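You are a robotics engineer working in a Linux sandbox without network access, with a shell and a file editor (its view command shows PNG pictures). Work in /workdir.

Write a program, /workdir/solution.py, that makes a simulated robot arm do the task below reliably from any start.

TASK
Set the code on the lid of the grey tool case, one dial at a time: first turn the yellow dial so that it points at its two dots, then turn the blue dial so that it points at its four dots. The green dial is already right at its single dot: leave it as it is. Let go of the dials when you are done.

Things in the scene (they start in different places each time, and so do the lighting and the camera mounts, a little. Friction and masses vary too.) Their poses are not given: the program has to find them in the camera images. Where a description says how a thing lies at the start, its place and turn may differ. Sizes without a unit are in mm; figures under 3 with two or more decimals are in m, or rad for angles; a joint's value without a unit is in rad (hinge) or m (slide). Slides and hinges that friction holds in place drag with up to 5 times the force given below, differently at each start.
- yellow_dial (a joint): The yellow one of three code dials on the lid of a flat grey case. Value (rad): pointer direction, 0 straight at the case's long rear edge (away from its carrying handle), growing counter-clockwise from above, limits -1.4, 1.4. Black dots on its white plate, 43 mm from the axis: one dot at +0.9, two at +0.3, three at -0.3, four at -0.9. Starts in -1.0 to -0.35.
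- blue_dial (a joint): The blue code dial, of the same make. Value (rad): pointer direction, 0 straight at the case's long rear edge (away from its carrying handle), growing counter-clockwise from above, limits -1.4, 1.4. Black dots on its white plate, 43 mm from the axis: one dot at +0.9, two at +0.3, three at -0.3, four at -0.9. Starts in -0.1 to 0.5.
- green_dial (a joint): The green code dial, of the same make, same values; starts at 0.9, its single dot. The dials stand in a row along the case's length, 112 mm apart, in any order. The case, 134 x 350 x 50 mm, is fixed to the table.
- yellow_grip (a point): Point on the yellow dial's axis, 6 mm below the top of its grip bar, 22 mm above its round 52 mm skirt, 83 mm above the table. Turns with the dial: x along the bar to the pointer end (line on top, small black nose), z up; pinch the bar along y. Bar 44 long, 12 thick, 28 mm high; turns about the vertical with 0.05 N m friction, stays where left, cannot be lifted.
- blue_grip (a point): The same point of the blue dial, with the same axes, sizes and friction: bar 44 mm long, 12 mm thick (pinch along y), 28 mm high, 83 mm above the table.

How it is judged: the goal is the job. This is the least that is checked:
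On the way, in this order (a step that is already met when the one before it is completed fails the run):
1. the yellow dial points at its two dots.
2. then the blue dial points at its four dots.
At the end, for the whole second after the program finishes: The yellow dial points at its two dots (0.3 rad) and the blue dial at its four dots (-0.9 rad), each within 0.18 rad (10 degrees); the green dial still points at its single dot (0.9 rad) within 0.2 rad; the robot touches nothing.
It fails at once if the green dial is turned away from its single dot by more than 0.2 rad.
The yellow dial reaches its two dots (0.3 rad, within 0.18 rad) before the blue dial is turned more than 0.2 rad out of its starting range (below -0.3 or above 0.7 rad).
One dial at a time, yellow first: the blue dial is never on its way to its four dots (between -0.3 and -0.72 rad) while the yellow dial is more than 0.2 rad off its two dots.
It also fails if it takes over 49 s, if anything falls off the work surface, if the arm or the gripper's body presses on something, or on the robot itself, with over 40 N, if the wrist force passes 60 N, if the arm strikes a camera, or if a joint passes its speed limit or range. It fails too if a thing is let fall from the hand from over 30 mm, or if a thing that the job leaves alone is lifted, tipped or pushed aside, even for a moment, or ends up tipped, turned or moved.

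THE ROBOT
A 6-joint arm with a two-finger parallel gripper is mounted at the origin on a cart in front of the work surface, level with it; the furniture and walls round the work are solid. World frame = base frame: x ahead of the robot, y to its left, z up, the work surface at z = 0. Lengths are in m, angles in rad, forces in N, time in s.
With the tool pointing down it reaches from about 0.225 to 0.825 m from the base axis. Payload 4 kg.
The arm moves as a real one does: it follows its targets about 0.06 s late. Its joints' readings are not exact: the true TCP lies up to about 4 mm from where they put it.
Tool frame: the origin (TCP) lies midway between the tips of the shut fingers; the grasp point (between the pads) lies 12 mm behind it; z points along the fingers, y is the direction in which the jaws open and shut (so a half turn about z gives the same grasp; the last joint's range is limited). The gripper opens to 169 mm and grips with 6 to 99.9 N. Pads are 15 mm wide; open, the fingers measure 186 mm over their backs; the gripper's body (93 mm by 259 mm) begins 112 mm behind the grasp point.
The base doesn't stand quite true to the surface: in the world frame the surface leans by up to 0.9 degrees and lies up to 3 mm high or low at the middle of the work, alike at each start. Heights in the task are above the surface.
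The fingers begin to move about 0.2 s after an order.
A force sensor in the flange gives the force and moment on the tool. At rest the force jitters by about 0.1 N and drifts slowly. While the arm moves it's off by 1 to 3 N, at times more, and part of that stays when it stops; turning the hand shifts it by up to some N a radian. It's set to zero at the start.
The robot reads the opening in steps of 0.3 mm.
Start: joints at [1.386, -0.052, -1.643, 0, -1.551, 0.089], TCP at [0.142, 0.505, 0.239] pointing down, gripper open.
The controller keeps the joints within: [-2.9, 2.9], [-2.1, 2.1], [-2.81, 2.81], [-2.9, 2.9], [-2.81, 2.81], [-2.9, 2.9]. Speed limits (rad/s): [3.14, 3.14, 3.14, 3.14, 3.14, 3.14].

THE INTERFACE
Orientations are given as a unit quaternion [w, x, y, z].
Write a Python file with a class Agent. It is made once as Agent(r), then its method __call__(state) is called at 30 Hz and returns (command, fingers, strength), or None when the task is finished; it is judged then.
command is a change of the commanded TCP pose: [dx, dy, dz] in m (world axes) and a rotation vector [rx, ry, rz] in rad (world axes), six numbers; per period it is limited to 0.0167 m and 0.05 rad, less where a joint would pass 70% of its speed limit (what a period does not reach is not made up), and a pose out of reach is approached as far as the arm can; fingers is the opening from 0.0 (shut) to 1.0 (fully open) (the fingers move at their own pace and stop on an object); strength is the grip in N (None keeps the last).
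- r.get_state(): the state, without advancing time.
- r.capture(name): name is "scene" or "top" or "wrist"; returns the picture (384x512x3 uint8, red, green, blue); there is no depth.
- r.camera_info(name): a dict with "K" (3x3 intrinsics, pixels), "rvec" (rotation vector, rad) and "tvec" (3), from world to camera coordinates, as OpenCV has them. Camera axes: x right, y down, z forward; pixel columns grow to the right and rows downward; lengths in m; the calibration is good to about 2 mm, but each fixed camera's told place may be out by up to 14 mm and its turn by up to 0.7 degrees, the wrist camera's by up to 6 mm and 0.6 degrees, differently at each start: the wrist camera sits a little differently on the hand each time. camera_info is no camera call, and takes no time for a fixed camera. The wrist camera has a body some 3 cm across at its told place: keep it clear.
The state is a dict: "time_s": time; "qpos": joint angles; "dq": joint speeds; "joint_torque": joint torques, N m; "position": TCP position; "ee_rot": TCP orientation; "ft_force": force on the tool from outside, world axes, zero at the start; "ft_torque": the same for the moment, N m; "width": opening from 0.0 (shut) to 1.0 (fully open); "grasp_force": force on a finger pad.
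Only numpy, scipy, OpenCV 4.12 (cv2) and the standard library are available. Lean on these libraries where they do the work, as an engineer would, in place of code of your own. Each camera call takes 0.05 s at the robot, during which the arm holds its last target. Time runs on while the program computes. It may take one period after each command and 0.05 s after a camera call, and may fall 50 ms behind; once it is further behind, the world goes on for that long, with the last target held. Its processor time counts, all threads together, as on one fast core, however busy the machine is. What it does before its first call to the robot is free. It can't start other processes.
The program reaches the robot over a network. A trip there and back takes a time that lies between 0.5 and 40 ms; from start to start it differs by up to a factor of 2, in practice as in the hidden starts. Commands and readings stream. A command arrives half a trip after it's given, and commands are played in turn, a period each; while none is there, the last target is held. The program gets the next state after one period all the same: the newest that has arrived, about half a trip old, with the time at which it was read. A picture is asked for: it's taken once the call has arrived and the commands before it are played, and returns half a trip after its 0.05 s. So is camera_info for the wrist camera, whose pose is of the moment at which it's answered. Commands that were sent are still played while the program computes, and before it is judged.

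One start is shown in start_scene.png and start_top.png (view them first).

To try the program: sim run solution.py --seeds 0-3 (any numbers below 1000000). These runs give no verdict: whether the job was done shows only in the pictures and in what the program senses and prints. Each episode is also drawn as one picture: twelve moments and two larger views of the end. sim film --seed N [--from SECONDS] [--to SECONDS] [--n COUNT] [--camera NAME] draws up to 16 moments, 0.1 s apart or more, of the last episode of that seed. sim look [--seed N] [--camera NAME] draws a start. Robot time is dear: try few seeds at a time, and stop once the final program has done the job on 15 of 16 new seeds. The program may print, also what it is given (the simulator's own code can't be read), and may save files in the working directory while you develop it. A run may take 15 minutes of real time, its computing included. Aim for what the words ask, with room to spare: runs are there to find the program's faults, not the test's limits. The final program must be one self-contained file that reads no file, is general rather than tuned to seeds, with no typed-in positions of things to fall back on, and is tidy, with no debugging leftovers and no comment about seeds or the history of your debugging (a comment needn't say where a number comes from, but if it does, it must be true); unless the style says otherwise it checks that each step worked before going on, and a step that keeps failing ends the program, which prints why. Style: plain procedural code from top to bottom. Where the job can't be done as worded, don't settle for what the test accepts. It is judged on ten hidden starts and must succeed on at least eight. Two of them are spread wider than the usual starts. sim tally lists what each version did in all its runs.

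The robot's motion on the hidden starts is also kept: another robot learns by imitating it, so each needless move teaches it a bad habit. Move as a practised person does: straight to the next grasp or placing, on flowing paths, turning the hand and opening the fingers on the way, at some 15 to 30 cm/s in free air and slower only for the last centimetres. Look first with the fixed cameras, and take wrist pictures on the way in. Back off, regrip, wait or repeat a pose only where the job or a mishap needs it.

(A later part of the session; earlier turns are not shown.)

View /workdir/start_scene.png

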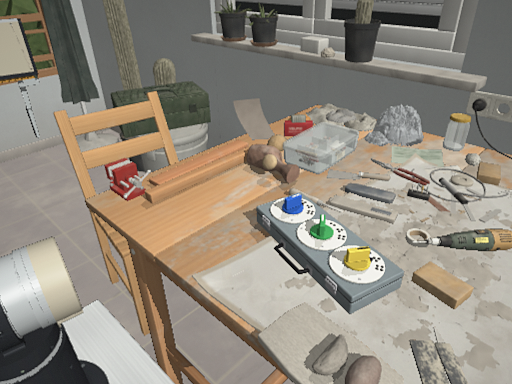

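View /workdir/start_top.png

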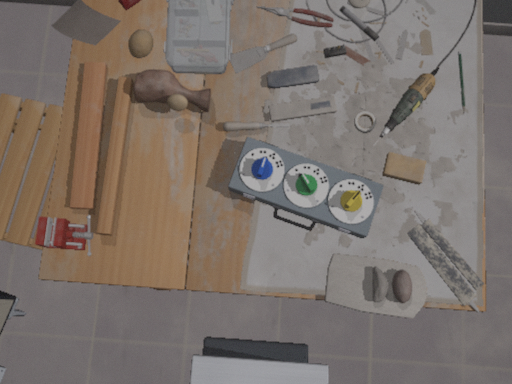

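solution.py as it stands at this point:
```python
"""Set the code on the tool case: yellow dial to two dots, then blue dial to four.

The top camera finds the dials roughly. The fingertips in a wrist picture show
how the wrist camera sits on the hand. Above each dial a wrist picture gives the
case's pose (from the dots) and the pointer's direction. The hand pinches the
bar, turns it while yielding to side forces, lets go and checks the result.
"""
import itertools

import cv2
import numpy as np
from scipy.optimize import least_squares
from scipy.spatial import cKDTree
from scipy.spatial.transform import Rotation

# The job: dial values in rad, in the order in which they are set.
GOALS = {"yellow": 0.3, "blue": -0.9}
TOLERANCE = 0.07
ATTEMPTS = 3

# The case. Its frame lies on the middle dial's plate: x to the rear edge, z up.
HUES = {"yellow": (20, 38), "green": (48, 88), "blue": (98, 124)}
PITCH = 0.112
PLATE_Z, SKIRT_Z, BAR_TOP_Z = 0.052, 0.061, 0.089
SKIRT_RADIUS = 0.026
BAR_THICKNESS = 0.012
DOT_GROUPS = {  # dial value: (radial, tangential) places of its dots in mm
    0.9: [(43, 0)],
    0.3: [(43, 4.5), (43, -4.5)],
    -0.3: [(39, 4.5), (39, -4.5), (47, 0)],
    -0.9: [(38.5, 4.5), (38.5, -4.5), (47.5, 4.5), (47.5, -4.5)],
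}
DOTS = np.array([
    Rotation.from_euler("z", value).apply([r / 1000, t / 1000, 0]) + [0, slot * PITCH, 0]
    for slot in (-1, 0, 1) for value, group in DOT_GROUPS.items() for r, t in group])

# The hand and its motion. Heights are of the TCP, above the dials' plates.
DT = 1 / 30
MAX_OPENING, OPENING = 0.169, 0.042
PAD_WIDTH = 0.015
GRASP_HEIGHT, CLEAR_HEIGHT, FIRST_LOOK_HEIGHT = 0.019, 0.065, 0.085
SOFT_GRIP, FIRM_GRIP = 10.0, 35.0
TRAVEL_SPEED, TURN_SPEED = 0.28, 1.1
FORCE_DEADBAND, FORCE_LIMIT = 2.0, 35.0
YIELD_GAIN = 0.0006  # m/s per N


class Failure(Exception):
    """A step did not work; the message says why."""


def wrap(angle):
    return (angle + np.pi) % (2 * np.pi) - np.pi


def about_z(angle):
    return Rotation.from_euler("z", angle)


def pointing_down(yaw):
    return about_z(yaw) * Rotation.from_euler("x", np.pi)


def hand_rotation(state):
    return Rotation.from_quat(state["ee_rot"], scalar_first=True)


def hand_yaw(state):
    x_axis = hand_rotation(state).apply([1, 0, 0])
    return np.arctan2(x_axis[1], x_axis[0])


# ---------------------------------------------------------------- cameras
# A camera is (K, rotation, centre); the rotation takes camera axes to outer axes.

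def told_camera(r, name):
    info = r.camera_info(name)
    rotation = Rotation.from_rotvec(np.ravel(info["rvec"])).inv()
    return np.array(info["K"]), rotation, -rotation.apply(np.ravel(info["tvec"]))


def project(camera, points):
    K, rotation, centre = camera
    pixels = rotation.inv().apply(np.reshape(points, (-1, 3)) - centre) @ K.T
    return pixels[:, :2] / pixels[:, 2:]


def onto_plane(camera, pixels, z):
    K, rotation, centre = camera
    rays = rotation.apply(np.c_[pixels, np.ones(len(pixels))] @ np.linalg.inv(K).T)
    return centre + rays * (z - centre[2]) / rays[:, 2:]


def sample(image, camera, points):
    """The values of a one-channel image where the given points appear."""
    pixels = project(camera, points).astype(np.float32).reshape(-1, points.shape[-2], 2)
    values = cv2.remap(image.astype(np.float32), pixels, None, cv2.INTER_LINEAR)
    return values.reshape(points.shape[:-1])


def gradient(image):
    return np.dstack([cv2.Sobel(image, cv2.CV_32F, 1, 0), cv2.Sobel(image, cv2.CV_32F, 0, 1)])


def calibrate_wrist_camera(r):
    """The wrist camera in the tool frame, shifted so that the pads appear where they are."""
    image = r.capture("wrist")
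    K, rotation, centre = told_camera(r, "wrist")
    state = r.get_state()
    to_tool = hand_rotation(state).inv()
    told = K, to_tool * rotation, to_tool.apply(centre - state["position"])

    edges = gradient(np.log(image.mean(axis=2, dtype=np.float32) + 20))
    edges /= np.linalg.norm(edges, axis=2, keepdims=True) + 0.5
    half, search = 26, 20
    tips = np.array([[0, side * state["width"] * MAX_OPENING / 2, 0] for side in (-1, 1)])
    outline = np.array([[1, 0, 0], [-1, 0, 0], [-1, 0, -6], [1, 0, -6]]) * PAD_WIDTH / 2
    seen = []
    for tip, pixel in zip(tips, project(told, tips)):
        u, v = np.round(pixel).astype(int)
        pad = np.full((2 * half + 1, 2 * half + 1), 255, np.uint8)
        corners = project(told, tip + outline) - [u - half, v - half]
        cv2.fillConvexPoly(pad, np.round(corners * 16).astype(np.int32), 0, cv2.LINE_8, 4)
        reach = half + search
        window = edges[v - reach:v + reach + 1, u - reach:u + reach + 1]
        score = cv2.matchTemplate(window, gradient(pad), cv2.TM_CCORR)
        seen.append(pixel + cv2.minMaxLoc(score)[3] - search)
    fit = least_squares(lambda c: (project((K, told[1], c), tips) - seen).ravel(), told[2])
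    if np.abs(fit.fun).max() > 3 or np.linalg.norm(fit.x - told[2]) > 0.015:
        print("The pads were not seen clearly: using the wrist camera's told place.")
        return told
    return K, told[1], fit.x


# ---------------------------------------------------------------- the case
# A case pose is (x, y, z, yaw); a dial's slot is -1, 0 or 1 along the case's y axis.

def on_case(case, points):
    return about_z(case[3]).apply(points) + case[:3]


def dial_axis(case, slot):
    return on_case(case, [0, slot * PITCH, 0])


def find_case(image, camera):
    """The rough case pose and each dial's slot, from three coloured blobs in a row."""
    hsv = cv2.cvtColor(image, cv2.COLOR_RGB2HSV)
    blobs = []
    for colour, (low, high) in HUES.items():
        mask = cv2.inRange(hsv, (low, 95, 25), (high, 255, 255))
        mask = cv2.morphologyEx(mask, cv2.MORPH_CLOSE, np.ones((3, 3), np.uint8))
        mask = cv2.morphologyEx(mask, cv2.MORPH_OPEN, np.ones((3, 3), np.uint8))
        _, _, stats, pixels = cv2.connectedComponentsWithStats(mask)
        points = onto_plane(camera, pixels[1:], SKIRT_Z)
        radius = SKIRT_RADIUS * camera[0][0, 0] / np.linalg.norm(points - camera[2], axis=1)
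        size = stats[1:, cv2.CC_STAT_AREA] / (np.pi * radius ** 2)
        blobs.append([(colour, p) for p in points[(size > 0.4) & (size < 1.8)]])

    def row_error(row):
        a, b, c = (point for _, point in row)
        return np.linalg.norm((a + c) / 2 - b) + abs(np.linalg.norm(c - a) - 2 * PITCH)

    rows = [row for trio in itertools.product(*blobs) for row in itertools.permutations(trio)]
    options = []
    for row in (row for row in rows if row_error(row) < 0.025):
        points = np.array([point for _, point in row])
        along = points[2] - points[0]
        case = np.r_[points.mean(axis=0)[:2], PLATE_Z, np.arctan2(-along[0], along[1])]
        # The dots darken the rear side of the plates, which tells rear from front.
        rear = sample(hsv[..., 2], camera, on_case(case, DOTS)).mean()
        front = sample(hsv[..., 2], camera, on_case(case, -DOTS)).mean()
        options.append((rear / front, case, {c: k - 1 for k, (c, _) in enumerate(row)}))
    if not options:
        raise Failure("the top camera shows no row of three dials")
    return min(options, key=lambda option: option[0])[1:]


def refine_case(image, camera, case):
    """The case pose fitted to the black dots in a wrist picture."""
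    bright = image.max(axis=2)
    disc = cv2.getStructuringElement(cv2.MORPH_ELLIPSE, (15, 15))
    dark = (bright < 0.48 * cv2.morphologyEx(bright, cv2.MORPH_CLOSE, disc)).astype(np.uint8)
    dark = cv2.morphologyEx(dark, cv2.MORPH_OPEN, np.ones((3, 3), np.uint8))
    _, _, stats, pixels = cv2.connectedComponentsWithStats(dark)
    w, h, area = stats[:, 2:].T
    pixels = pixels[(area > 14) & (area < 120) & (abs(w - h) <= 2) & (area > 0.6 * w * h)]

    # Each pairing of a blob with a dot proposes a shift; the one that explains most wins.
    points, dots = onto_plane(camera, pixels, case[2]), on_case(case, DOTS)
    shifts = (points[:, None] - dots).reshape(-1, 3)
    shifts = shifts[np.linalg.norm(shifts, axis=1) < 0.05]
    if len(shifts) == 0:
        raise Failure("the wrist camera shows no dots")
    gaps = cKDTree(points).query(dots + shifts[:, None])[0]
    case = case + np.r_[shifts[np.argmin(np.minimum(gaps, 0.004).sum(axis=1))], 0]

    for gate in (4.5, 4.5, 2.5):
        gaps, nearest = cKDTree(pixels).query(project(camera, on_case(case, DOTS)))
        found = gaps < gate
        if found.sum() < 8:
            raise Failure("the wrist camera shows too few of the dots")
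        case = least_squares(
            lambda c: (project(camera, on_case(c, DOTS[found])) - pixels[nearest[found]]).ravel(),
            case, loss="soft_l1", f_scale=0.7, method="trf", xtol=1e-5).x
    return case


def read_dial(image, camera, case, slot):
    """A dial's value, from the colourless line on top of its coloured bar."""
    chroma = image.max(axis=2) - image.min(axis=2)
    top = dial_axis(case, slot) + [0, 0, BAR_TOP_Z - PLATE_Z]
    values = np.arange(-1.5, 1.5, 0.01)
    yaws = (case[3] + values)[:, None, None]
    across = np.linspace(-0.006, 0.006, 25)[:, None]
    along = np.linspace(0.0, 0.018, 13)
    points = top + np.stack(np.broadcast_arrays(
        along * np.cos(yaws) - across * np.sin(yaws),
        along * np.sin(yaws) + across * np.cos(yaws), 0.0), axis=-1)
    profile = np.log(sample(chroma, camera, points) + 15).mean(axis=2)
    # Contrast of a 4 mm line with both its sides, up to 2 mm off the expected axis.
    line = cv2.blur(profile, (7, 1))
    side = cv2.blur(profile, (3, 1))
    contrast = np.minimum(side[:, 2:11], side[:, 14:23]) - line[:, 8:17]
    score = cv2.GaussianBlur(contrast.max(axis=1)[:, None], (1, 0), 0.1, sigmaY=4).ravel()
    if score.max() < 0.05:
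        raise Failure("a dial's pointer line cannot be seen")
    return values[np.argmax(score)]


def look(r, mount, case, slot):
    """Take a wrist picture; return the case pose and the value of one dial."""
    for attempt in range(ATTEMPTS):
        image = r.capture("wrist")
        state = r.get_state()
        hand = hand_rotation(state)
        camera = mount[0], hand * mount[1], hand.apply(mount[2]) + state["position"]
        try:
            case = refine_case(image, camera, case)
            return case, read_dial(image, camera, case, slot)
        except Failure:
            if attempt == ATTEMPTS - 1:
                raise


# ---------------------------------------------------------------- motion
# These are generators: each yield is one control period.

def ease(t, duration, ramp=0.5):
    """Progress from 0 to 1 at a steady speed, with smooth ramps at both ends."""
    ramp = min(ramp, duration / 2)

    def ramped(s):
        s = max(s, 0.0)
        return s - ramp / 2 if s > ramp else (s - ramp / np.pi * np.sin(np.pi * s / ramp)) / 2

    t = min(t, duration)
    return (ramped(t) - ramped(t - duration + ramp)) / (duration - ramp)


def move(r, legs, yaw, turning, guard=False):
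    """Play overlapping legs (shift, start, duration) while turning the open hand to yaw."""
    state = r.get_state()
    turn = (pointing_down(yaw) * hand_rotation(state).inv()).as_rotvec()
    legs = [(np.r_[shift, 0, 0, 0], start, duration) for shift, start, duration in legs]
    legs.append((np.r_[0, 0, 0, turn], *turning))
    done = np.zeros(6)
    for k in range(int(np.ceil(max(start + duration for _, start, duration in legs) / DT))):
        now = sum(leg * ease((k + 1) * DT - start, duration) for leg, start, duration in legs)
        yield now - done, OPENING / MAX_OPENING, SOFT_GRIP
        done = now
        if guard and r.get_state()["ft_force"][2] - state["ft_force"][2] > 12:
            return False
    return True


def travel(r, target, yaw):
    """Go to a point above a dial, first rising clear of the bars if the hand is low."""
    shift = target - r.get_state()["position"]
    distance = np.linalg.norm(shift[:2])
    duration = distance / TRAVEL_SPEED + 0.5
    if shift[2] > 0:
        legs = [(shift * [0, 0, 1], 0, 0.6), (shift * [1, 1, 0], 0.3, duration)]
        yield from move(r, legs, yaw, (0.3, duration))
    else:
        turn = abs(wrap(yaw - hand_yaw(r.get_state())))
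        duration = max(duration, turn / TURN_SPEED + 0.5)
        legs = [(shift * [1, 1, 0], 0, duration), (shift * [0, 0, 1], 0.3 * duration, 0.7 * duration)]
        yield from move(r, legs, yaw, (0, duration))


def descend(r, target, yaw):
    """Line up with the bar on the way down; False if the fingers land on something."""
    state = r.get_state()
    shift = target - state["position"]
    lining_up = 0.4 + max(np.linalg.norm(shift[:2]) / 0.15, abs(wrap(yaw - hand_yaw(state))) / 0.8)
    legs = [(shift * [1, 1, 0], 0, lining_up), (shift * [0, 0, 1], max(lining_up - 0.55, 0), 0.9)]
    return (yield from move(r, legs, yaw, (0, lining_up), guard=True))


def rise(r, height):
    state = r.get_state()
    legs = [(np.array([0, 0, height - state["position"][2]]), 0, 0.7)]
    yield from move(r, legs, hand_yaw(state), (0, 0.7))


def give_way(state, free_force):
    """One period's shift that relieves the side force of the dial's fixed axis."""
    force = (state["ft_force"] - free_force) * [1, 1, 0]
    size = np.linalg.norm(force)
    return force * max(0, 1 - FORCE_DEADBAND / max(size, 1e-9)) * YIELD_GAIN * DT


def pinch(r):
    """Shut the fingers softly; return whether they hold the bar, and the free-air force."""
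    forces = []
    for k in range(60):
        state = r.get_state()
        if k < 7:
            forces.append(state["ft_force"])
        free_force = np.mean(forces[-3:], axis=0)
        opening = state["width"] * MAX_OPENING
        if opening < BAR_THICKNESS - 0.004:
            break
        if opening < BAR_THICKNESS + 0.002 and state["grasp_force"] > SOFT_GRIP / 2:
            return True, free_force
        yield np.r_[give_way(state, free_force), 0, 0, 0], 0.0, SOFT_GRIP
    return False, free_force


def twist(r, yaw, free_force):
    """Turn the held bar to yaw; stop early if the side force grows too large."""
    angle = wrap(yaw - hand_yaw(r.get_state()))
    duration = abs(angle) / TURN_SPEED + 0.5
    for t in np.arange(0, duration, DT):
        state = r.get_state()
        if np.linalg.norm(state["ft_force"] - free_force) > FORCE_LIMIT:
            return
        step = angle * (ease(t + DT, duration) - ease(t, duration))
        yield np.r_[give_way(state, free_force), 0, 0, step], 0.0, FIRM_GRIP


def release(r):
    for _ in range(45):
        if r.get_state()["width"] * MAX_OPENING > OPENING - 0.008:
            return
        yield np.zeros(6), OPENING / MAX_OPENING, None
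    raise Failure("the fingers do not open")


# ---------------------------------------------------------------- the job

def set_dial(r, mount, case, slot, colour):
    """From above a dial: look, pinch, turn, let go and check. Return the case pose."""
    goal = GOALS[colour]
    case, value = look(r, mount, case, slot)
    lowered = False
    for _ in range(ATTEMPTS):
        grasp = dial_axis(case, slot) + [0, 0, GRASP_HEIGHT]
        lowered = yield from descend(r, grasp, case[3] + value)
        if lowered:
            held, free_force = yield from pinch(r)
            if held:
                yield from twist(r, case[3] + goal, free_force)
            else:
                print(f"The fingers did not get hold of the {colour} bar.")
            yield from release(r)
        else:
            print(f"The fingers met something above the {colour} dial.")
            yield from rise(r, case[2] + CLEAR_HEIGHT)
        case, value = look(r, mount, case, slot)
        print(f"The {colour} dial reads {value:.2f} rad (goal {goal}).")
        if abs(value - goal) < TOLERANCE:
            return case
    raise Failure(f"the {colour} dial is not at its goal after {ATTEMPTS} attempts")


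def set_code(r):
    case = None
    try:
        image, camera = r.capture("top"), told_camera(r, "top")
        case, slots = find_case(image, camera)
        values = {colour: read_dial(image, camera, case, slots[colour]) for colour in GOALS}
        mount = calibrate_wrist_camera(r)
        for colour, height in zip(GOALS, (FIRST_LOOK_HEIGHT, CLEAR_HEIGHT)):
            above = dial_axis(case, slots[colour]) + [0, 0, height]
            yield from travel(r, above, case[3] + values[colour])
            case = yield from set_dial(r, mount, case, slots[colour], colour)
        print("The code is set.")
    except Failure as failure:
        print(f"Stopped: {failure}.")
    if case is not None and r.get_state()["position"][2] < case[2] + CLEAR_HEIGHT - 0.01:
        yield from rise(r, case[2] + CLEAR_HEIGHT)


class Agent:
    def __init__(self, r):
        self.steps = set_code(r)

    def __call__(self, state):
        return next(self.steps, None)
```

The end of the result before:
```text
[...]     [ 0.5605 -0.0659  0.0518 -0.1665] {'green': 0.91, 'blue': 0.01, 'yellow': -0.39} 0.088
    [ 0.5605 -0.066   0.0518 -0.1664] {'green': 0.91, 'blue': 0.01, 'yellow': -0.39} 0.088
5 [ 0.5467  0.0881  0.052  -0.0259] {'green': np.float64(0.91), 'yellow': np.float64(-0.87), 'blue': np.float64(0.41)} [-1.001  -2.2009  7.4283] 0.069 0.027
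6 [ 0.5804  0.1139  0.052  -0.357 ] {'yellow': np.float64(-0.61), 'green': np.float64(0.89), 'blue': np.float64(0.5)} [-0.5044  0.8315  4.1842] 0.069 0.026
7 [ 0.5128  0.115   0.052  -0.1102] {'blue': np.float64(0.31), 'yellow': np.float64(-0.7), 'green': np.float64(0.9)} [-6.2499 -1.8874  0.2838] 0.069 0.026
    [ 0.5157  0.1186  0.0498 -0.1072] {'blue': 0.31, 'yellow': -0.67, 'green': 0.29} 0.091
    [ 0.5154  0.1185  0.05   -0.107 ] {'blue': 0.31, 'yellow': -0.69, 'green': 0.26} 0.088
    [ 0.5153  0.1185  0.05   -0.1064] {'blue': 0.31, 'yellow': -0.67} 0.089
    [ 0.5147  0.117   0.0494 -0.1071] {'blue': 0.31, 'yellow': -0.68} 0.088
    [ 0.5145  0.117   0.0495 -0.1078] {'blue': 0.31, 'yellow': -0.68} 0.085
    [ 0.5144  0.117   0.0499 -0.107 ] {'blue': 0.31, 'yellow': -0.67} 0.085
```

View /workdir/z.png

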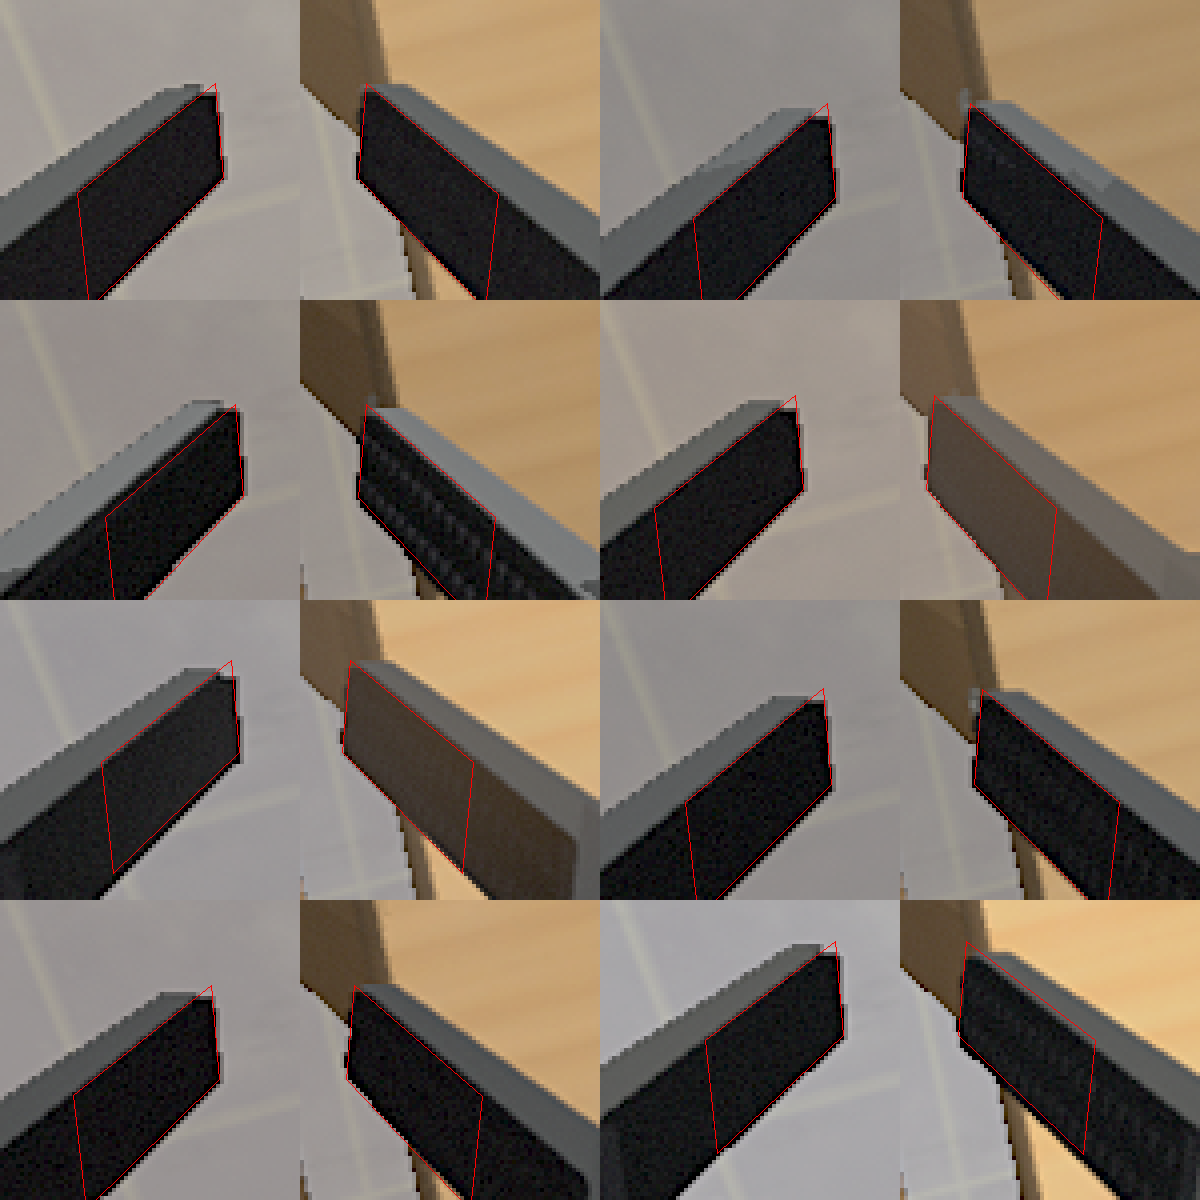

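```bash
cd /workdir; cat > mk.sh <<'E'
cp solution.py dbg.py; cat >> dbg.py <<'F'

import pickle
_A=Agent
class Rec:
    def __init__(s,r): s.r=r;s.pics=[]
    def capture(s,n):
        im=s.r.capture(n);s.pics.append((n,im,s.r.get_state()));return im
    def __getattr__(s,n): return getattr(s.r,n)
class Agent:
    def __init__(s,r): s.r=Rec(r);s.a=_A(s.r);s.log=[]
    def __call__(s,st):
        o=s.a(st);s.log.append((st,o))
        if o is None:
            i=s.r.camera_info('top');n='d/L%05d.pkl'%(abs(i['tvec'][0]*1e7)%1e5);print(n)
            pickle.dump((s.log,s.r.pics,i),open(n,'wb'))
        return o
F
E
cat > show.py <<'E'
import pickle,sys,numpy as np,solution as S
log,pics,_=pickle.load(open(sys.argv[1],'rb'));np.set_printoptions(precision=1,suppress=True,linewidth=200)
for st,o in log[75::int(sys.argv[2])]:
    h=S.hand_rotation(st).inv()
    print('%.2f'%st['time_s'],st['position']*1e3,'%.3f'%S.hand_yaw(st),'w%.1f g%.1f'%(st['width']*169,st['grasp_force']),st['ft_force'],'%.2f'%st['ft_torque'][2],o and o[2])
E
sh mk.sh; sim run dbg.py --seeds 0-1
```

```text
seed 0: ran (12.68 s)
  peaks (forces smoothed over 0.04 s; joint_speed as a share of its limit): {'wrist_N': 9.69, 'joint_speed': 0.35}
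  printed:
    The yellow dial reads 0.30 rad (goal 0.3).
    The blue dial reads -0.89 rad (goal -0.9).
    The code is set.
    d/L15679.pkl
seed 1: ran (12.54 s)
  peaks (forces smoothed over 0.04 s; joint_speed as a share of its limit): {'wrist_N': 8.78, 'joint_speed': 0.35}
  printed:
    The yellow dial reads 0.30 rad (goal 0.3).
    The blue dial reads -0.90 rad (goal -0.9).
    The code is set.
    d/L94811.pkl
seed 0 drawn, picture: /workdir/pics/film_14_0.png
seed 1 drawn, picture: /workdir/pics/film_14_1.png
2 run
```

```bash
cd /workdir; python3 show.py d/L15679.pkl 2
```

View /workdir/pics/film_14_0.png

```text
2.67 [478.5   1.2 148.7] -0.482 w41.9 g0.0 [  5.3 -10.2  -0.5] -0.11 10.0
2.73 [488.4 -12.1 144.8] -0.528 w41.9 g0.0 [  6.1 -10.5  -1.8] -0.11 10.0
2.80 [495.7 -22.9 141.6] -0.565 w41.9 g0.0 [  6.5 -11.9  -1.4] -0.11 10.0
2.87 [501.  -30.4 139.5] -0.591 w41.9 g0.0 [  5.5 -12.5  -0.3] -0.11 10.0
2.93 [504.5 -34.6 138.4] -0.605 w41.9 g0.0 [  6.  -11.2  -0.4] -0.10 10.0
3.00 [506.4 -36.2 138.1] -0.611 w41.9 g0.0 [  5.2 -11.8  -0.3] -0.10 10.0
3.14 [507.4 -36.3 138.4] -0.611 w41.9 g0.0 [  5.3 -10.7  -0.3] -0.09 10.0
3.21 [507.5 -36.2 138.4] -0.611 w41.9 g0.0 [  5.1 -10.8  -0.7] -0.10 10.0
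3.27 [507.3 -35.9 138.3] -0.608 w41.9 g0.0 [  5.1 -10.6   1.1] -0.10 10.0
3.34 [507.2 -35.6 135.9] -0.604 w41.9 g0.0 [  5.1 -11.2   0.8] -0.13 10.0
3.41 [506.5 -34.8 130.8] -0.598 w41.9 g0.0 [  5.  -11.    1.2] -0.08 10.0
3.48 [504.2 -34.  123.6] -0.594 w41.9 g0.0 [  5.  -10.3   0.2] -0.12 10.0
3.54 [502.2 -33.5 115. ] -0.592 w41.9 g0.0 [  4.7 -10.8  -0.4] -0.12 10.0
3.61 [502.1 -33.3 105.1] -0.592 w41.9 g0.0 [  4.7 -10.5  -1.4] -0.11 10.0
3.67 [501.9 -33.2  95. ] -0.591 w41.9 g0.0 [  4.2 -10.7  -0.3] -0.10 10.0
3.74 [501.7 -33.1  86. ] -0.591 w41.9 g0.0 [  4.5 -10.9  -0.9] -0.10 10.0
3.81 [501.6 -33.1  78.9] -0.591 w41.9 g0.0 [  5.1 -11.1  -1.3] -0.11 10.0
3.88 [501.6 -33.1  74.2] -0.591 w41.9 g0.0 [  5.1 -10.6  -0.8] -0.13 10.0
3.94 [501.7 -33.   71.8] -0.591 w41.9 g0.0 [  4.5 -10.3  -1. ] -0.11 10.0
4.01 [501.9 -33.   71.2] -0.591 w41.9 g0.0 [  4.8 -10.2  -0.2] -0.10 10.0
4.08 [502.1 -33.   71.2] -0.591 w41.9 g0.0 [  4.7 -10.3   0.3] -0.12 10.0
4.14 [502.1 -33.   71.2] -0.591 w41.9 g0.0 [  4.5 -10.5   0.1] -0.11 10.0
4.21 [502.1 -33.   71.2] -0.591 w41.6 g0.0 [  4.7 -10.4   0.2] -0.10 10.0
4.28 [502.1 -33.   71.2] -0.591 w31.7 g0.0 [  4.9 -10.3   0.4] -0.11 10.0
4.34 [502.1 -33.   71.2] -0.591 w16.6 g0.0 [  4.8 -10.4   0.2] -0.10 10.0
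4.41 [501.1 -35.1  71.2] -0.587 w11.8 g34.0 [  0.9 -14.    1.2] -0.12 35.0
4.47 [501.1 -35.1  71.1] -0.587 w11.8 g35.0 [  0.9 -12.8   3.2] -0.12 35.0
4.54 [501.1 -35.1  71.1] -0.586 w11.8 g35.0 [  0.8 -12.9   3.1] -0.12 35.0
4.61 [501.1 -35.   71.1] -0.577 w11.8 g35.0 [  0.7 -13.8   3.4] -0.23 35.0
4.67 [501.1 -35.   71.1] -0.553 w11.8 g35.0 [  0.9 -13.9   2.9] -0.24 35.0
4.74 [501.1 -35.   71.1] -0.515 w11.8 g35.0 [  1.5 -13.9   3.7] -0.25 35.0
4.81 [501.1 -35.   71.1] -0.463 w11.8 g35.0 [  1.5 -13.7   3.9] -0.24 35.0
4.88 [501.1 -35.   71.1] -0.400 w11.8 g35.0 [  2.2 -13.1   4. ] -0.23 35.0
4.94 [501.1 -35.   71.1] -0.329 w11.8 g35.0 [  2.9 -11.7   4.8] -0.22 35.0
5.01 [501.1 -35.   71.1] -0.256 w11.8 g35.0 [  3.2 -11.8   4.4] -0.23 35.0
5.08 [501.1 -34.9  71.1] -0.183 w11.8 g35.0 [  3.  -11.6   4. ] -0.21 35.0
5.14 [501.1 -34.9  71.1] -0.109 w11.8 g35.0 [  1.9 -10.9   3.1] -0.22 35.0
5.21 [501.1 -34.9  71.1] -0.036 w11.8 g35.0 [  3.1 -10.4   4.4] -0.20 35.0
5.28 [501.1 -34.9  71.1] 0.037 w11.8 g35.0 [ 2.9 -9.7  4.6] -0.20 35.0
5.34 [501.1 -34.9  71.1] 0.110 w11.8 g35.0 [ 2.8 -8.4  5.2] -0.20 35.0
5.41 [501.1 -34.9  71.1] 0.180 w11.8 g35.0 [ 2.4 -7.5  4.6] -0.19 35.0
5.47 [501.1 -34.8  71.1] 0.242 w11.8 g35.0 [ 2.4 -7.6  5.3] -0.19 35.0
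5.54 [501.1 -34.8  71.1] 0.292 w11.8 g35.0 [ 2.5 -7.4  5.4] -0.15 35.0
5.61 [501.1 -34.8  71.1] 0.328 w11.8 g35.0 [ 2.2 -6.6  5.6] -0.15 35.0
5.67 [501.1 -34.8  71.1] 0.349 w11.8 g35.0 [ 2.6 -6.9  5.6] -0.17 35.0
5.74 [501.1 -34.8  71.1] 0.358 w11.8 g35.0 [ 2.6 -7.   5.6] -0.15 None
5.81 [501.1 -34.8  71.1] 0.361 w11.8 g35.0 [ 2.8 -6.4  5.1] -0.16 None
5.88 [501.1 -34.8  71.1] 0.361 w11.8 g35.0 [ 2.8 -6.9  5.2] -0.16 None
5.94 [501.1 -34.8  71.1] 0.361 w11.8 g35.0 [ 2.8 -6.7  4.9] -0.18 None
6.01 [501.5 -32.5  70.7] 0.361 w16.0 g0.8 [ 5.8 -6.6  0.8] -0.07 None
6.08 [501.4 -30.4  70.2] 0.363 w29.4 g0.0 [ 5.  -3.3 -0.1] -0.05 None
6.22 [501.3 -30.1  70.2] 0.364 w41.6 g0.0 [ 5.  -4.2 -0.6] -0.04 10.0
6.29 [501.3 -31.   70.4] 0.362 w41.9 g0.0 [ 5.  -4.1 -0.4] -0.04 10.0
6.36 [501.4 -31.6  70.9] 0.361 w41.9 g0.0 [ 5.6 -3.2 -0.8] -0.07 10.0
6.42 [500.8 -31.7  73.3] 0.360 w41.9 g0.0 [ 4.8 -4.2 -2.8] -0.04 10.0
6.49 [499.3 -31.9  80.2] 0.360 w41.9 g0.0 [ 4.5 -3.9 -2.5] -0.03 10.0
6.56 [499.3 -32.4  90.5] 0.360 w41.9 g0.0 [ 3.7 -5.1 -1.2] -0.04 10.0
6.62 [500.4 -32.9 101.7] 0.360 w41.9 g0.0 [ 4.6 -3.7  0.7] -0.05 10.0
6.69 [501.4 -33.8 110.9] 0.359 w41.9 g0.0 [ 6.4 -3.5  1.4] -0.06 10.0
6.76 [502.1 -37.6 116.4] 0.354 w41.9 g0.0 [ 4.7 -3.3  1.6] -0.04 10.0
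6.83 [502.4 -45.7 118.7] 0.339 w41.9 g0.0 [ 5.7 -2.3  1. ] -0.06 10.0
6.89 [502.9 -57.7 119.2] 0.316 w41.9 g0.0 [ 5.2 -3.2  1.7] -0.05 10.0
6.96 [503.3 -72.7 119.1] 0.288 w41.9 g0.0 [ 4.6 -3.8  0.2] -0.04 10.0
7.03 [503.9 -89.5 119.1] 0.256 w41.9 g0.0 [ 5.6 -5.  -0.1] -0.05 10.0
7.09 [ 504.4 -106.8  119. ] 0.224 w41.9 g0.0 [ 5.  -3.8  0.6] -0.08 10.0
7.16 [ 504.6 -123.9  119.1] 0.192 w41.9 g0.0 [ 5.8 -6.7  1.7] -0.07 10.0
7.22 [ 505.2 -136.2  119. ] 0.165 w41.9 g0.0 [ 5.7 -6.4 -0.2] -0.05 10.0
7.29 [ 506.  -145.1  118.9] 0.148 w41.9 g0.0 [ 4.9 -7.  -0.5] -0.07 10.0
7.36 [ 506.8 -150.   118.7] 0.140 w41.9 g0.0 [ 5.7 -6.6  0.1] -0.08 10.0
7.42 [ 507.  -151.7  118.5] 0.137 w41.9 g0.0 [ 5.5 -5.9 -0.4] -0.07 10.0
7.58 [ 506.9 -151.8  118.1] 0.138 w41.9 g0.0 [ 6.  -5.3 -0.3] -0.05 10.0
7.64 [ 506.7 -151.6  118. ] 0.139 w41.9 g0.0 [ 6.1 -5.3 -0.2] -0.06 10.0
7.71 [ 506.4 -151.1  117.9] 0.140 w41.9 g0.0 [ 5.9 -5.2 -0.2] -0.08 10.0
7.78 [ 506.5 -150.3  117.2] 0.143 w41.9 g0.0 [ 5.9 -5.2  1. ] -0.08 10.0
7.84 [ 507.2 -148.8  114. ] 0.145 w41.9 g0.0 [ 6.2 -5.3  1.3] -0.06 10.0
7.91 [ 507.1 -147.4  108.7] 0.147 w41.9 g0.0 [ 5.9 -4.4  1.2] -0.06 10.0
7.97 [ 506.5 -146.5  102. ] 0.148 w41.9 g0.0 [ 5.2 -5.6  0.3] -0.07 10.0
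8.04 [ 505.7 -146.2   94.6] 0.149 w41.9 g0.0 [ 5.7 -4.9 -0.2] -0.05 10.0
8.11 [ 505.5 -146.1   87.4] 0.149 w41.9 g0.0 [ 5.8 -5.4  0.1] -0.06 10.0
8.18 [ 505.3 -146.    81.1] 0.149 w41.9 g0.0 [ 5.2 -5.  -0.3] -0.08 10.0
8.24 [ 505.2 -146.    76.2] 0.149 w41.9 g0.0 [ 5.4 -5.5 -0.1] -0.06 10.0
8.31 [ 505.3 -145.9   73. ] 0.149 w41.9 g0.0 [ 5.3 -5.6 -0.1] -0.06 10.0
8.38 [ 505.4 -146.    71.4] 0.149 w41.9 g0.0 [ 5.6 -5.8 -0.6] -0.07 10.0
8.44 [ 505.5 -146.    70.9] 0.149 w41.9 g0.0 [ 5.1 -5.4  0.1] -0.05 10.0
8.51 [ 505.6 -146.    70.9] 0.149 w41.9 g0.0 [ 5.6 -5.3  0.1] -0.06 10.0
8.57 [ 505.6 -146.    70.9] 0.149 w41.9 g0.0 [ 5.5 -5.6  0.3] -0.07 10.0
8.64 [ 505.6 -146.    70.9] 0.149 w41.6 g0.0 [ 5.4 -5.6  0.4] -0.06 10.0
8.71 [ 505.6 -146.    70.9] 0.149 w31.7 g0.0 [ 5.7 -5.7  0.4] -0.06 10.0
8.78 [ 505.6 -146.    70.9] 0.149 w16.6 g0.0 [ 6.  -5.6  0.3] -0.06 10.0
8.84 [ 505.9 -147.3   71.1] 0.150 w11.8 g33.8 [ 6.  -9.4  2.7] -0.21 35.0
8.91 [ 505.9 -147.2   71.1] 0.149 w11.8 g35.0 [ 4.9 -7.8  2.1] -0.18 35.0
8.97 [ 505.9 -147.2   71.1] 0.147 w11.8 g35.0 [ 5.1 -8.1  1.8] -0.08 35.0
9.04 [ 505.9 -147.2   71.1] 0.142 w11.8 g35.0 [ 4.8 -7.7  2.1] 0.12 35.0
9.11 [ 505.9 -147.2   71.1] 0.118 w11.8 g35.0 [ 4.6 -7.9  1.9] 0.16 35.0
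9.18 [ 505.9 -147.1   71.1] 0.081 w11.8 g35.0 [ 5.1 -7.8  2.4] 0.15 35.0
9.24 [ 505.9 -147.1   71.1] 0.029 w11.8 g35.0 [ 5.1 -7.9  2.2] 0.17 35.0
9.31 [ 505.9 -147.    71.1] -0.035 w11.8 g35.0 [ 5.2 -9.1  2.3] 0.15 35.0
9.38 [ 505.9 -146.9   71.1] -0.105 w11.8 g35.0 [ 5.3 -8.9  3. ] 0.16 35.0
9.44 [ 505.9 -146.8   71.1] -0.178 w11.8 g35.0 [ 4.7 -8.9  4.2] 0.14 35.0
9.51 [ 505.9 -146.7   71.1] -0.251 w11.8 g35.0 [ 5.  -9.7  3.2] 0.13 35.0
9.57 [ 505.9 -146.6   71.1] -0.324 w11.8 g35.0 [  5.3 -10.2   3.8] 0.12 35.0
9.64 [ 506.  -146.5   71. ] -0.397 w11.8 g35.0 [  6.1 -11.8   4.7] 0.12 35.0
9.71 [ 506.  -146.5   71. ] -0.470 w11.8 g35.0 [  4.6 -11.2   4.4] 0.13 35.0
9.78 [ 506.  -146.4   71. ] -0.544 w11.8 g35.0 [  4.7 -11.4   5.8] 0.13 35.0
9.84 [ 506.1 -146.3   71. ] -0.616 w11.8 g35.0 [  4.7 -11.5   7.3] 0.11 35.0
9.91 [ 506.1 -146.2   71. ] -0.682 w11.8 g35.0 [  4.1 -11.6   7.5] 0.11 35.0
9.97 [ 506.2 -146.2   71. ] -0.738 w11.8 g35.0 [  3.2 -12.1   8.3] 0.09 35.0
10.04 [ 506.2 -146.1   71. ] -0.780 w11.8 g35.0 [  3.6 -11.2   8.8] 0.08 35.0
10.11 [ 506.2 -146.1   71. ] -0.807 w11.8 g35.0 [  3.9 -11.3   9.9] 0.08 35.0
10.18 [ 506.3 -146.1   71. ] -0.821 w11.8 g35.0 [  4.3 -11.6   9.7] 0.08 35.0
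10.24 [ 506.3 -146.1   71. ] -0.826 w11.8 g35.0 [  4.  -11.8   9.9] 0.08 None
10.31 [ 506.3 -146.1   71. ] -0.827 w11.8 g35.0 [  4.1 -12.1   9.4] 0.10 None
10.38 [ 506.3 -146.1   71. ] -0.827 w11.8 g35.0 [  4.2 -11.9   9.8] 0.08 None
10.44 [ 506.3 -146.    71. ] -0.827 w12.2 g5.0 [  4.4 -11.6   7.4] -0.03 None
10.51 [ 505.8 -145.3   70.5] -0.835 w22.1 g0.0 [  4.1 -11.9   1.5] -0.18 None
10.57 [ 505.4 -145.7   70.5] -0.835 w35.8 g0.0 [  3.6 -12.    0.4] -0.13 10.0
10.72 [ 505.4 -146.4   70.5] -0.837 w41.6 g0.0 [  3.9 -12.3   0.5] -0.12 10.0
10.79 [ 505.3 -146.8   70.5] -0.837 w41.9 g0.0 [  3.6 -12.3   0.4] -0.11 10.0
10.86 [ 505.1 -147.1   70.8] -0.837 w41.9 g0.0 [  4.  -12.2  -0.4] -0.12 10.0
10.93 [ 504.6 -147.2   73.5] -0.837 w41.9 g0.0 [  4.  -12.5  -2.4] -0.11 10.0
10.99 [ 503.8 -147.5   80. ] -0.837 w41.9 g0.0 [  3.9 -12.   -1.9] -0.12 10.0
11.06 [ 503.4 -147.9   89.1] -0.837 w41.9 g0.0 [  4.3 -12.1  -0.5] -0.11 10.0
11.12 [ 504.  -148.4   99. ] -0.837 w41.9 g0.0 [  3.4 -12.7   0.1] -0.12 10.0
11.19 [ 504.8 -148.6  107.9] -0.837 w41.9 g0.0 [  3.2 -11.7   0.1] -0.13 10.0
11.26 [ 505.3 -148.6  114.5] -0.837 w41.9 g0.0 [  3.3 -12.8   1.1] -0.12 10.0
11.32 [ 505.4 -148.5  118.1] -0.837 w41.9 g0.0 [  3.2 -12.4   0.4] -0.12 10.0
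```

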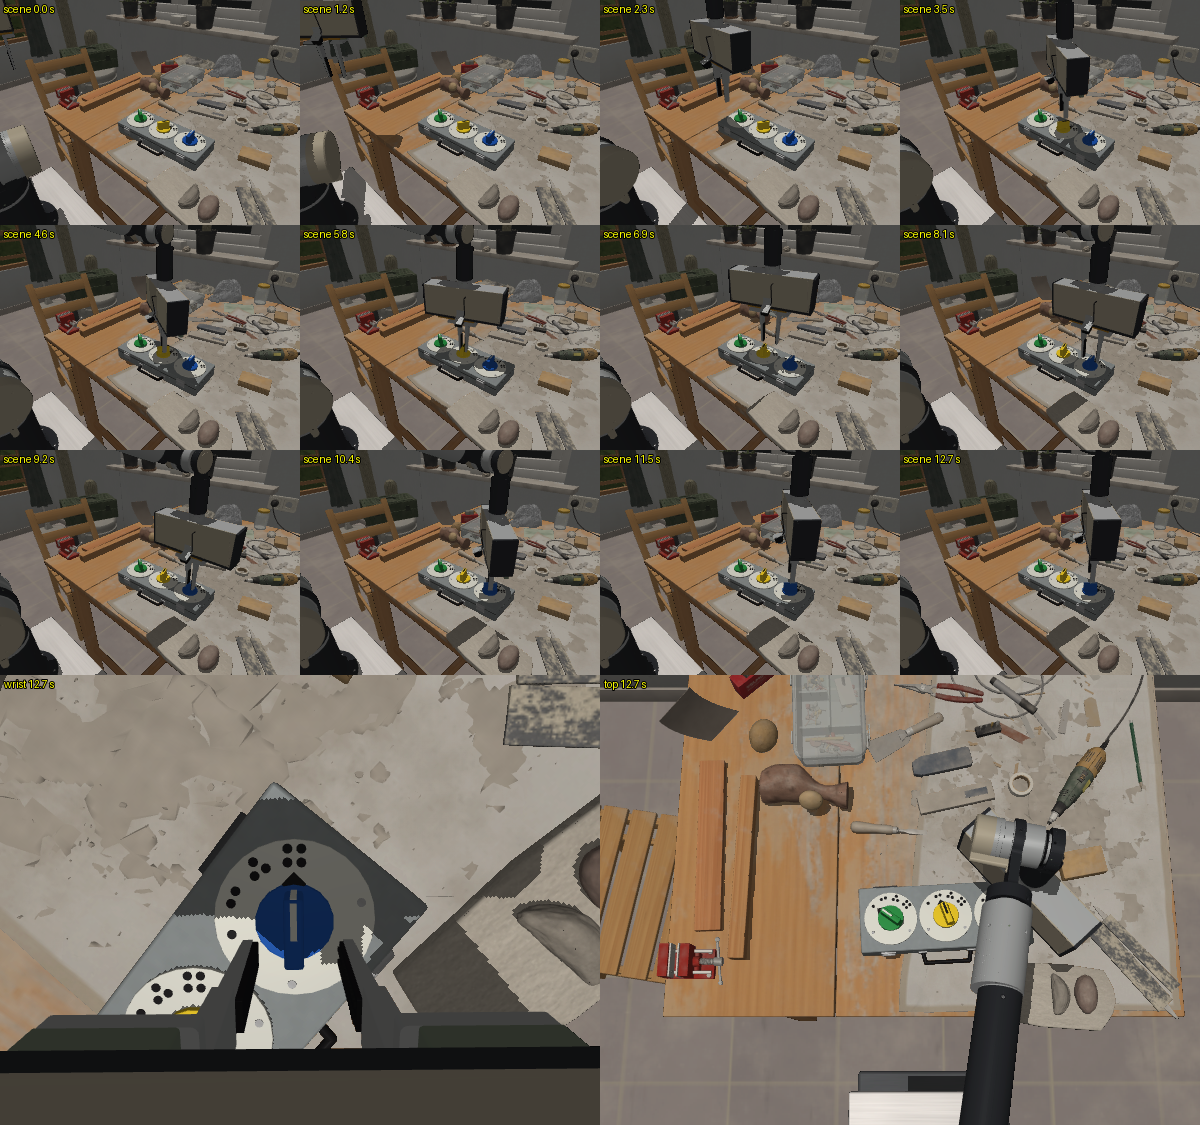

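```bash
cd /workdir; python3 - <<'E'
s=open('solution.py').read()
a=s.index('def move(r, legs');b=s.index('class Agent:')
s=s[:a]+'''def shifting(shift, start, duration):
    """A leg of a motion: (change of pose, start time, duration)."""
    return np.r_[shift, 0, 0, 0], start, duration


def turning(state, yaw, start, duration):
    """The leg that brings the hand upright and to yaw, never round the back of the wrist."""
    now = hand_yaw(state)
    tilt = (pointing_down(now) * hand_rotation(state).inv()).as_rotvec()
    return np.r_[0, 0, 0, tilt[:2], yaw - now], start, duration


def move(r, legs, opening, shut_at_end=False, max_force=np.inf):
    """Play overlapping legs. Stop and return False if the force changes by over max_force."""
    first_force = r.get_state()["ft_force"]
    end = max(start + duration for _, start, duration in legs)
    done = np.zeros(6)
    for t in np.arange(DT, end + DT, DT):
        if np.linalg.norm(r.get_state()["ft_force"] - first_force) > max_force:
            return False
        now = sum(change * ease(t - start, duration) for change, start, duration in legs)
        shut = shut_at_end and t > end - FINGER_DELAY
        yield now - done, 0.0 if shut else opening / MAX_OPENING, GRIP
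        done = now
    return True


def travel(r, target, yaw):
    """Go from the start to a point above a dial, losing height late."""
    state = r.get_state()
    shift = target - state["position"]
    duration = RAMP + max(np.linalg.norm(shift) / TRAVEL_SPEED,
                          abs(yaw - hand_yaw(state)) / TURN_SPEED)
    legs = [shifting(shift * [1, 1, 0], 0, duration),
            shifting(shift * [0, 0, 1], 0.4 * duration, 0.6 * duration),
            turning(state, yaw, 0, duration)]
    yield from move(r, legs, OPENING)


def approach(r, grasp, yaw):
    """Put the fingers astride a bar, in an arc if it is far; False if they meet something."""
    state = r.get_state()
    shift = grasp - state["position"]
    distance = np.linalg.norm(shift[:2])
    lift = max(shift[2] + CLEAR_HEIGHT - GRASP_HEIGHT, 0) if distance > PITCH / 2 else 0
    start = 0.2 if lift else 0
    across = RAMP + max(distance / TRAVEL_SPEED, abs(yaw - hand_yaw(state)) / TURN_SPEED)
    legs = [shifting([0, 0, lift], 0, 0.6),
            shifting(shift * [1, 1, 0], start, across),
            turning(state, yaw, start, across),
            shifting([0, 0, shift[2] - lift], max(start + across - 0.45, 0), 0.9)]
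    return (yield from move(r, legs, OPENING, shut_at_end=True, max_force=APPROACH_FORCE))


def pinch(r):
    """Finish shutting the fingers; return whether they hold the bar."""
    for _ in range(45):
        state = r.get_state()
        excess = state["width"] * MAX_OPENING - BAR_THICKNESS
        if abs(excess) < 0.003 and state["grasp_force"] > GRIP / 2:
            return True
        if excess < -0.004:
            break
        yield np.zeros(6), 0.0, GRIP
    return False


def twist(r, grasp, yaw):
    """Turn the held bar to yaw, about where the pinch has drawn the hand; False if jammed."""
    state = r.get_state()
    duration = RAMP + abs(yaw - hand_yaw(state)) / TURN_SPEED
    legs = [shifting((state["position"] - grasp) * [1, 1, 0], 0, RAMP),
            (np.r_[0, 0, 0, 0, 0, yaw - hand_yaw(state)], 0, duration)]
    return (yield from move(r, legs, 0.0, max_force=TWIST_FORCE))


def release(r):
    """Open the fingers until they are clear of the bar."""
    for k in range(45):
        yield np.zeros(6), OPENING / MAX_OPENING, GRIP
        if k * DT >= FINGER_DELAY and r.get_state()["width"] * MAX_OPENING > 2 * BAR_THICKNESS:
            return
    raise Failure("the fingers do not open")


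def rise(r, case):
    """Lift the open hand clear of the bars, if it is lower."""
    lift = case[2] + CLEAR_HEIGHT - r.get_state()["position"][2]
    if lift > 0.005:
        yield from move(r, [shifting([0, 0, lift], 0, 0.7)], OPENING)


# ---------------------------------------------------------------- the job

def set_dial(r, mount, case, slot, colour, value):
    """Pinch a dial, turn it to its goal, let go and check. Return the newest case pose."""
    goal = GOALS[colour]
    for _ in range(ATTEMPTS):
        grasp = dial_axis(case, slot) + [0, 0, GRASP_HEIGHT]
        if (yield from approach(r, grasp, case[3] + value)):
            if not (yield from pinch(r)):
                print(f"The fingers did not get hold of the {colour} bar.")
            elif not (yield from twist(r, grasp, case[3] + goal)):
                print(f"The force grew too large while turning the {colour} dial.")
            yield from release(r)
        else:
            print(f"The fingers met something on the way to the {colour} dial.")
            yield from rise(r, case)
        case, value = look(r, mount, case, slot)
        print(f"The {colour} dial reads {value:.2f} rad (goal {goal}).")
        if abs(value - goal) < TOLERANCE:
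            return case
    raise Failure(f"the {colour} dial is not at its goal after {ATTEMPTS} attempts")


def set_code(r):
    case = None
    try:
        image, camera = r.capture("top"), told_camera(r, "top")
        case, slots = find_case(image, camera)
        values = {colour: read_dial(image, camera, case, slots[colour]) for colour in GOALS}
        mount = calibrate_wrist_camera(r)

        above = dial_axis(case, slots["yellow"]) + [0, 0, LOOK_HEIGHT]
        yield from travel(r, above, case[3] + values["yellow"])
        case, values["yellow"] = look(r, mount, case, slots["yellow"])

        for colour in GOALS:
            case = yield from set_dial(r, mount, case, slots[colour], colour, values[colour])
        print("The code is set.")
    except Failure as failure:
        print(f"Stopped: {failure}.")
    if case is not None:
        yield from rise(r, case)


'''+s[b:]
a=s.index('MAX_OPENING, OPENING =');b=s.index('class Failure')
s=s[:a]+'''MAX_OPENING, OPENING = 0.169, 0.042
PAD_WIDTH = 0.015
FINGER_DELAY = 0.2
GRIP = 35.0
GRASP_HEIGHT, CLEAR_HEIGHT, LOOK_HEIGHT = 0.019, 0.065, 0.085
TRAVEL_SPEED, TURN_SPEED, RAMP = 0.28, 1.1, 0.45
APPROACH_FORCE, TWIST_FORCE = 18.0, 35.0


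'''+s[b:]
s=s.replace('''def wrap(angle):
    return (angle + np.pi) % (2 * np.pi) - np.pi


''','').replace("def ease(t, duration, ramp=0.5):","def ease(t, duration):").replace("ramp = min(ramp, duration / 2)","ramp = min(RAMP, duration / 2)")
s=s.replace('''how the wrist camera sits on the hand. Above each dial a wrist picture gives the
case's pose (from the dots) and the pointer's direction. The hand pinches the
bar, turns it while yielding to side forces, lets go and checks the result.''','''how the wrist camera sits on the hand. On the way down to the yellow dial a wrist
picture gives the case's exact pose (from the dots). For each dial the hand then
pinches the bar, turns it, lets go and checks the pointer against the dots.''')
s=s.replace("# These are generators: each yield is one control period.","# The motions are generators: each yield is one control period.")
s=s.replace("TOLERANCE = 0.07","TOLERANCE = 0.08")
open('solution.py','w').write(s)
E
cat > summ.py <<'E'
import pickle,sys,numpy as np,solution as S
np.set_printoptions(precision=1,suppress=True,linewidth=200)
for f in sys.argv[1:]:
    log,pics,_=pickle.load(open(f,'rb'));st=[l[0] for l in log]
    g=np.array([s['grasp_force']>5 for s in st]);on=np.where(g[1:]&~g[:-1])[0];off=np.where(~g[1:]&g[:-1])[0]
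    out=f
    for a,b in zip(on,off):
        h=S.hand_rotation(st[a]).inv();h2=S.hand_rotation(st[b]).inv()
        out+=' | pinch %s rel %s z%.1f wmax%.1f dyaw%.3f'%(h.apply(st[a+3]['position']-st[a-1]['position'])[:2]*1e3,h2.apply(st[b+4]['position']-st[b-1]['position'])[:2]*1e3,st[a]['position'][2]*1e3,max(s['width'] for s in st[a+3:b-1])*169,S.hand_yaw(st[a+2])-S.hand_yaw(st[a-1]))
    print(out)
E
rm d/L*; sh mk.sh; sim run dbg.py --seeds 2-7; python3 summ.py d/L*
```

```text
seed 2: ran (11.35 s, 0.06 s of it while the program computed)
  peaks (forces smoothed over 0.04 s; joint_speed as a share of its limit): {'wrist_N': 11.39, 'joint_speed': 0.35}
  printed:
    The yellow dial reads 0.28 rad (goal 0.3).
    The blue dial reads -0.90 rad (goal -0.9).
    The code is set.
    d/L11714.pkl
seed 3: ran (12.57 s)
  peaks (forces smoothed over 0.04 s; joint_speed as a share of its limit): {'wrist_N': 17.42, 'joint_speed': 0.35}
  printed:
    The yellow dial reads 0.30 rad (goal 0.3).
    The blue dial reads -0.90 rad (goal -0.9).
    The code is set.
    d/L84968.pkl
seed 4: ran (11.07 s)
  peaks (forces smoothed over 0.04 s; joint_speed as a share of its limit): {'wrist_N': 10.8, 'joint_speed': 0.35}
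  printed:
    The yellow dial reads 0.30 rad (goal 0.3).
    The blue dial reads -0.89 rad (goal -0.9).
    The code is set.
    d/L74502.pkl
seed 5: ran (11.27 s)
  peaks (forces smoothed over 0.04 s; joint_speed as a share of its limit): {'wrist_N': 11.34, 'joint_speed': 0.35}
  printed:
    The yellow dial reads 0.29 rad (goal 0.3).
    The blue dial reads -0.91 rad (goal -0.9).
    The code is set.
    d/L20345.pkl
seed 6: ran (11.7 s, 0.05 s of it while the program computed)
  peaks (forces smoothed over 0.04 s; joint_speed as a share of its limit): {'wrist_N': 13.64, 'joint_speed': 0.35}
  printed:
    The yellow dial reads 0.30 rad (goal 0.3).
    The blue dial reads -0.89 rad (goal -0.9).
    The code is set.
    d/L19342.pkl
seed 7: ran (12.09 s, 0.07 s of it while the program computed)
  peaks (forces smoothed over 0.04 s; joint_speed as a share of its limit): {'wrist_N': 12.33, 'joint_speed': 0.35}
  printed:
    The yellow dial reads 0.30 rad (goal 0.3).
    The blue dial reads -0.89 rad (goal -0.9).
    The code is set.
    d/L57316.pkl
seed 2 drawn, picture: /workdir/pics/film_20_2.png
seed 3 drawn, picture: /workdir/pics/film_20_3.png
seed 4 drawn, picture: /workdir/pics/film_20_4.png
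seed 5 drawn, picture: /workdir/pics/film_20_5.png
seed 6 drawn, picture: /workdir/pics/film_20_6.png
seed 7 drawn, picture: /workdir/pics/film_20_7.png
6 run
d/L11714.pkl | pinch [0.  1.2] rel [ 1.4 -3.4] z68.7 wmax11.8 dyaw0.001 | pinch [ 0.2 -4.3] rel [3.9 3.4] z69.9 wmax11.8 dyaw0.003
d/L19342.pkl | pinch [-0.   2.3] rel [ 1.9 -3.7] z68.7 wmax11.8 dyaw0.000 | pinch [ 0.1 -2.8] rel [4.7 3.4] z69.7 wmax11.8 dyaw0.002
d/L20345.pkl | pinch [-0.   1.5] rel [ 1.2 -3.2] z69.2 wmax11.8 dyaw0.000 | pinch [ 0.1 -2.3] rel [3.4 1.3] z70.2 wmax11.8 dyaw0.004
d/L57316.pkl | pinch [0.  1.7] rel [ 1.1 -3.4] z68.8 wmax11.8 dyaw0.000 | pinch [ 0.1 -2.3] rel [5.1 3.6] z70.0 wmax11.8 dyaw-0.001
d/L74502.pkl | pinch [0.1 1.9] rel [ 1.6 -2.3] z70.6 wmax11.8 dyaw0.000 | pinch [ 0.  -0.8] rel [1.1 0.8] z71.6 wmax11.8 dyaw0.003
d/L84968.pkl | pinch [0.1 1.7] rel [ 2.  -1.2] z71.6 wmax11.8 dyaw0.000 | pinch [ 0.1 -2.1] rel [3.6 3.8] z72.7 wmax11.8 dyaw0.004
```

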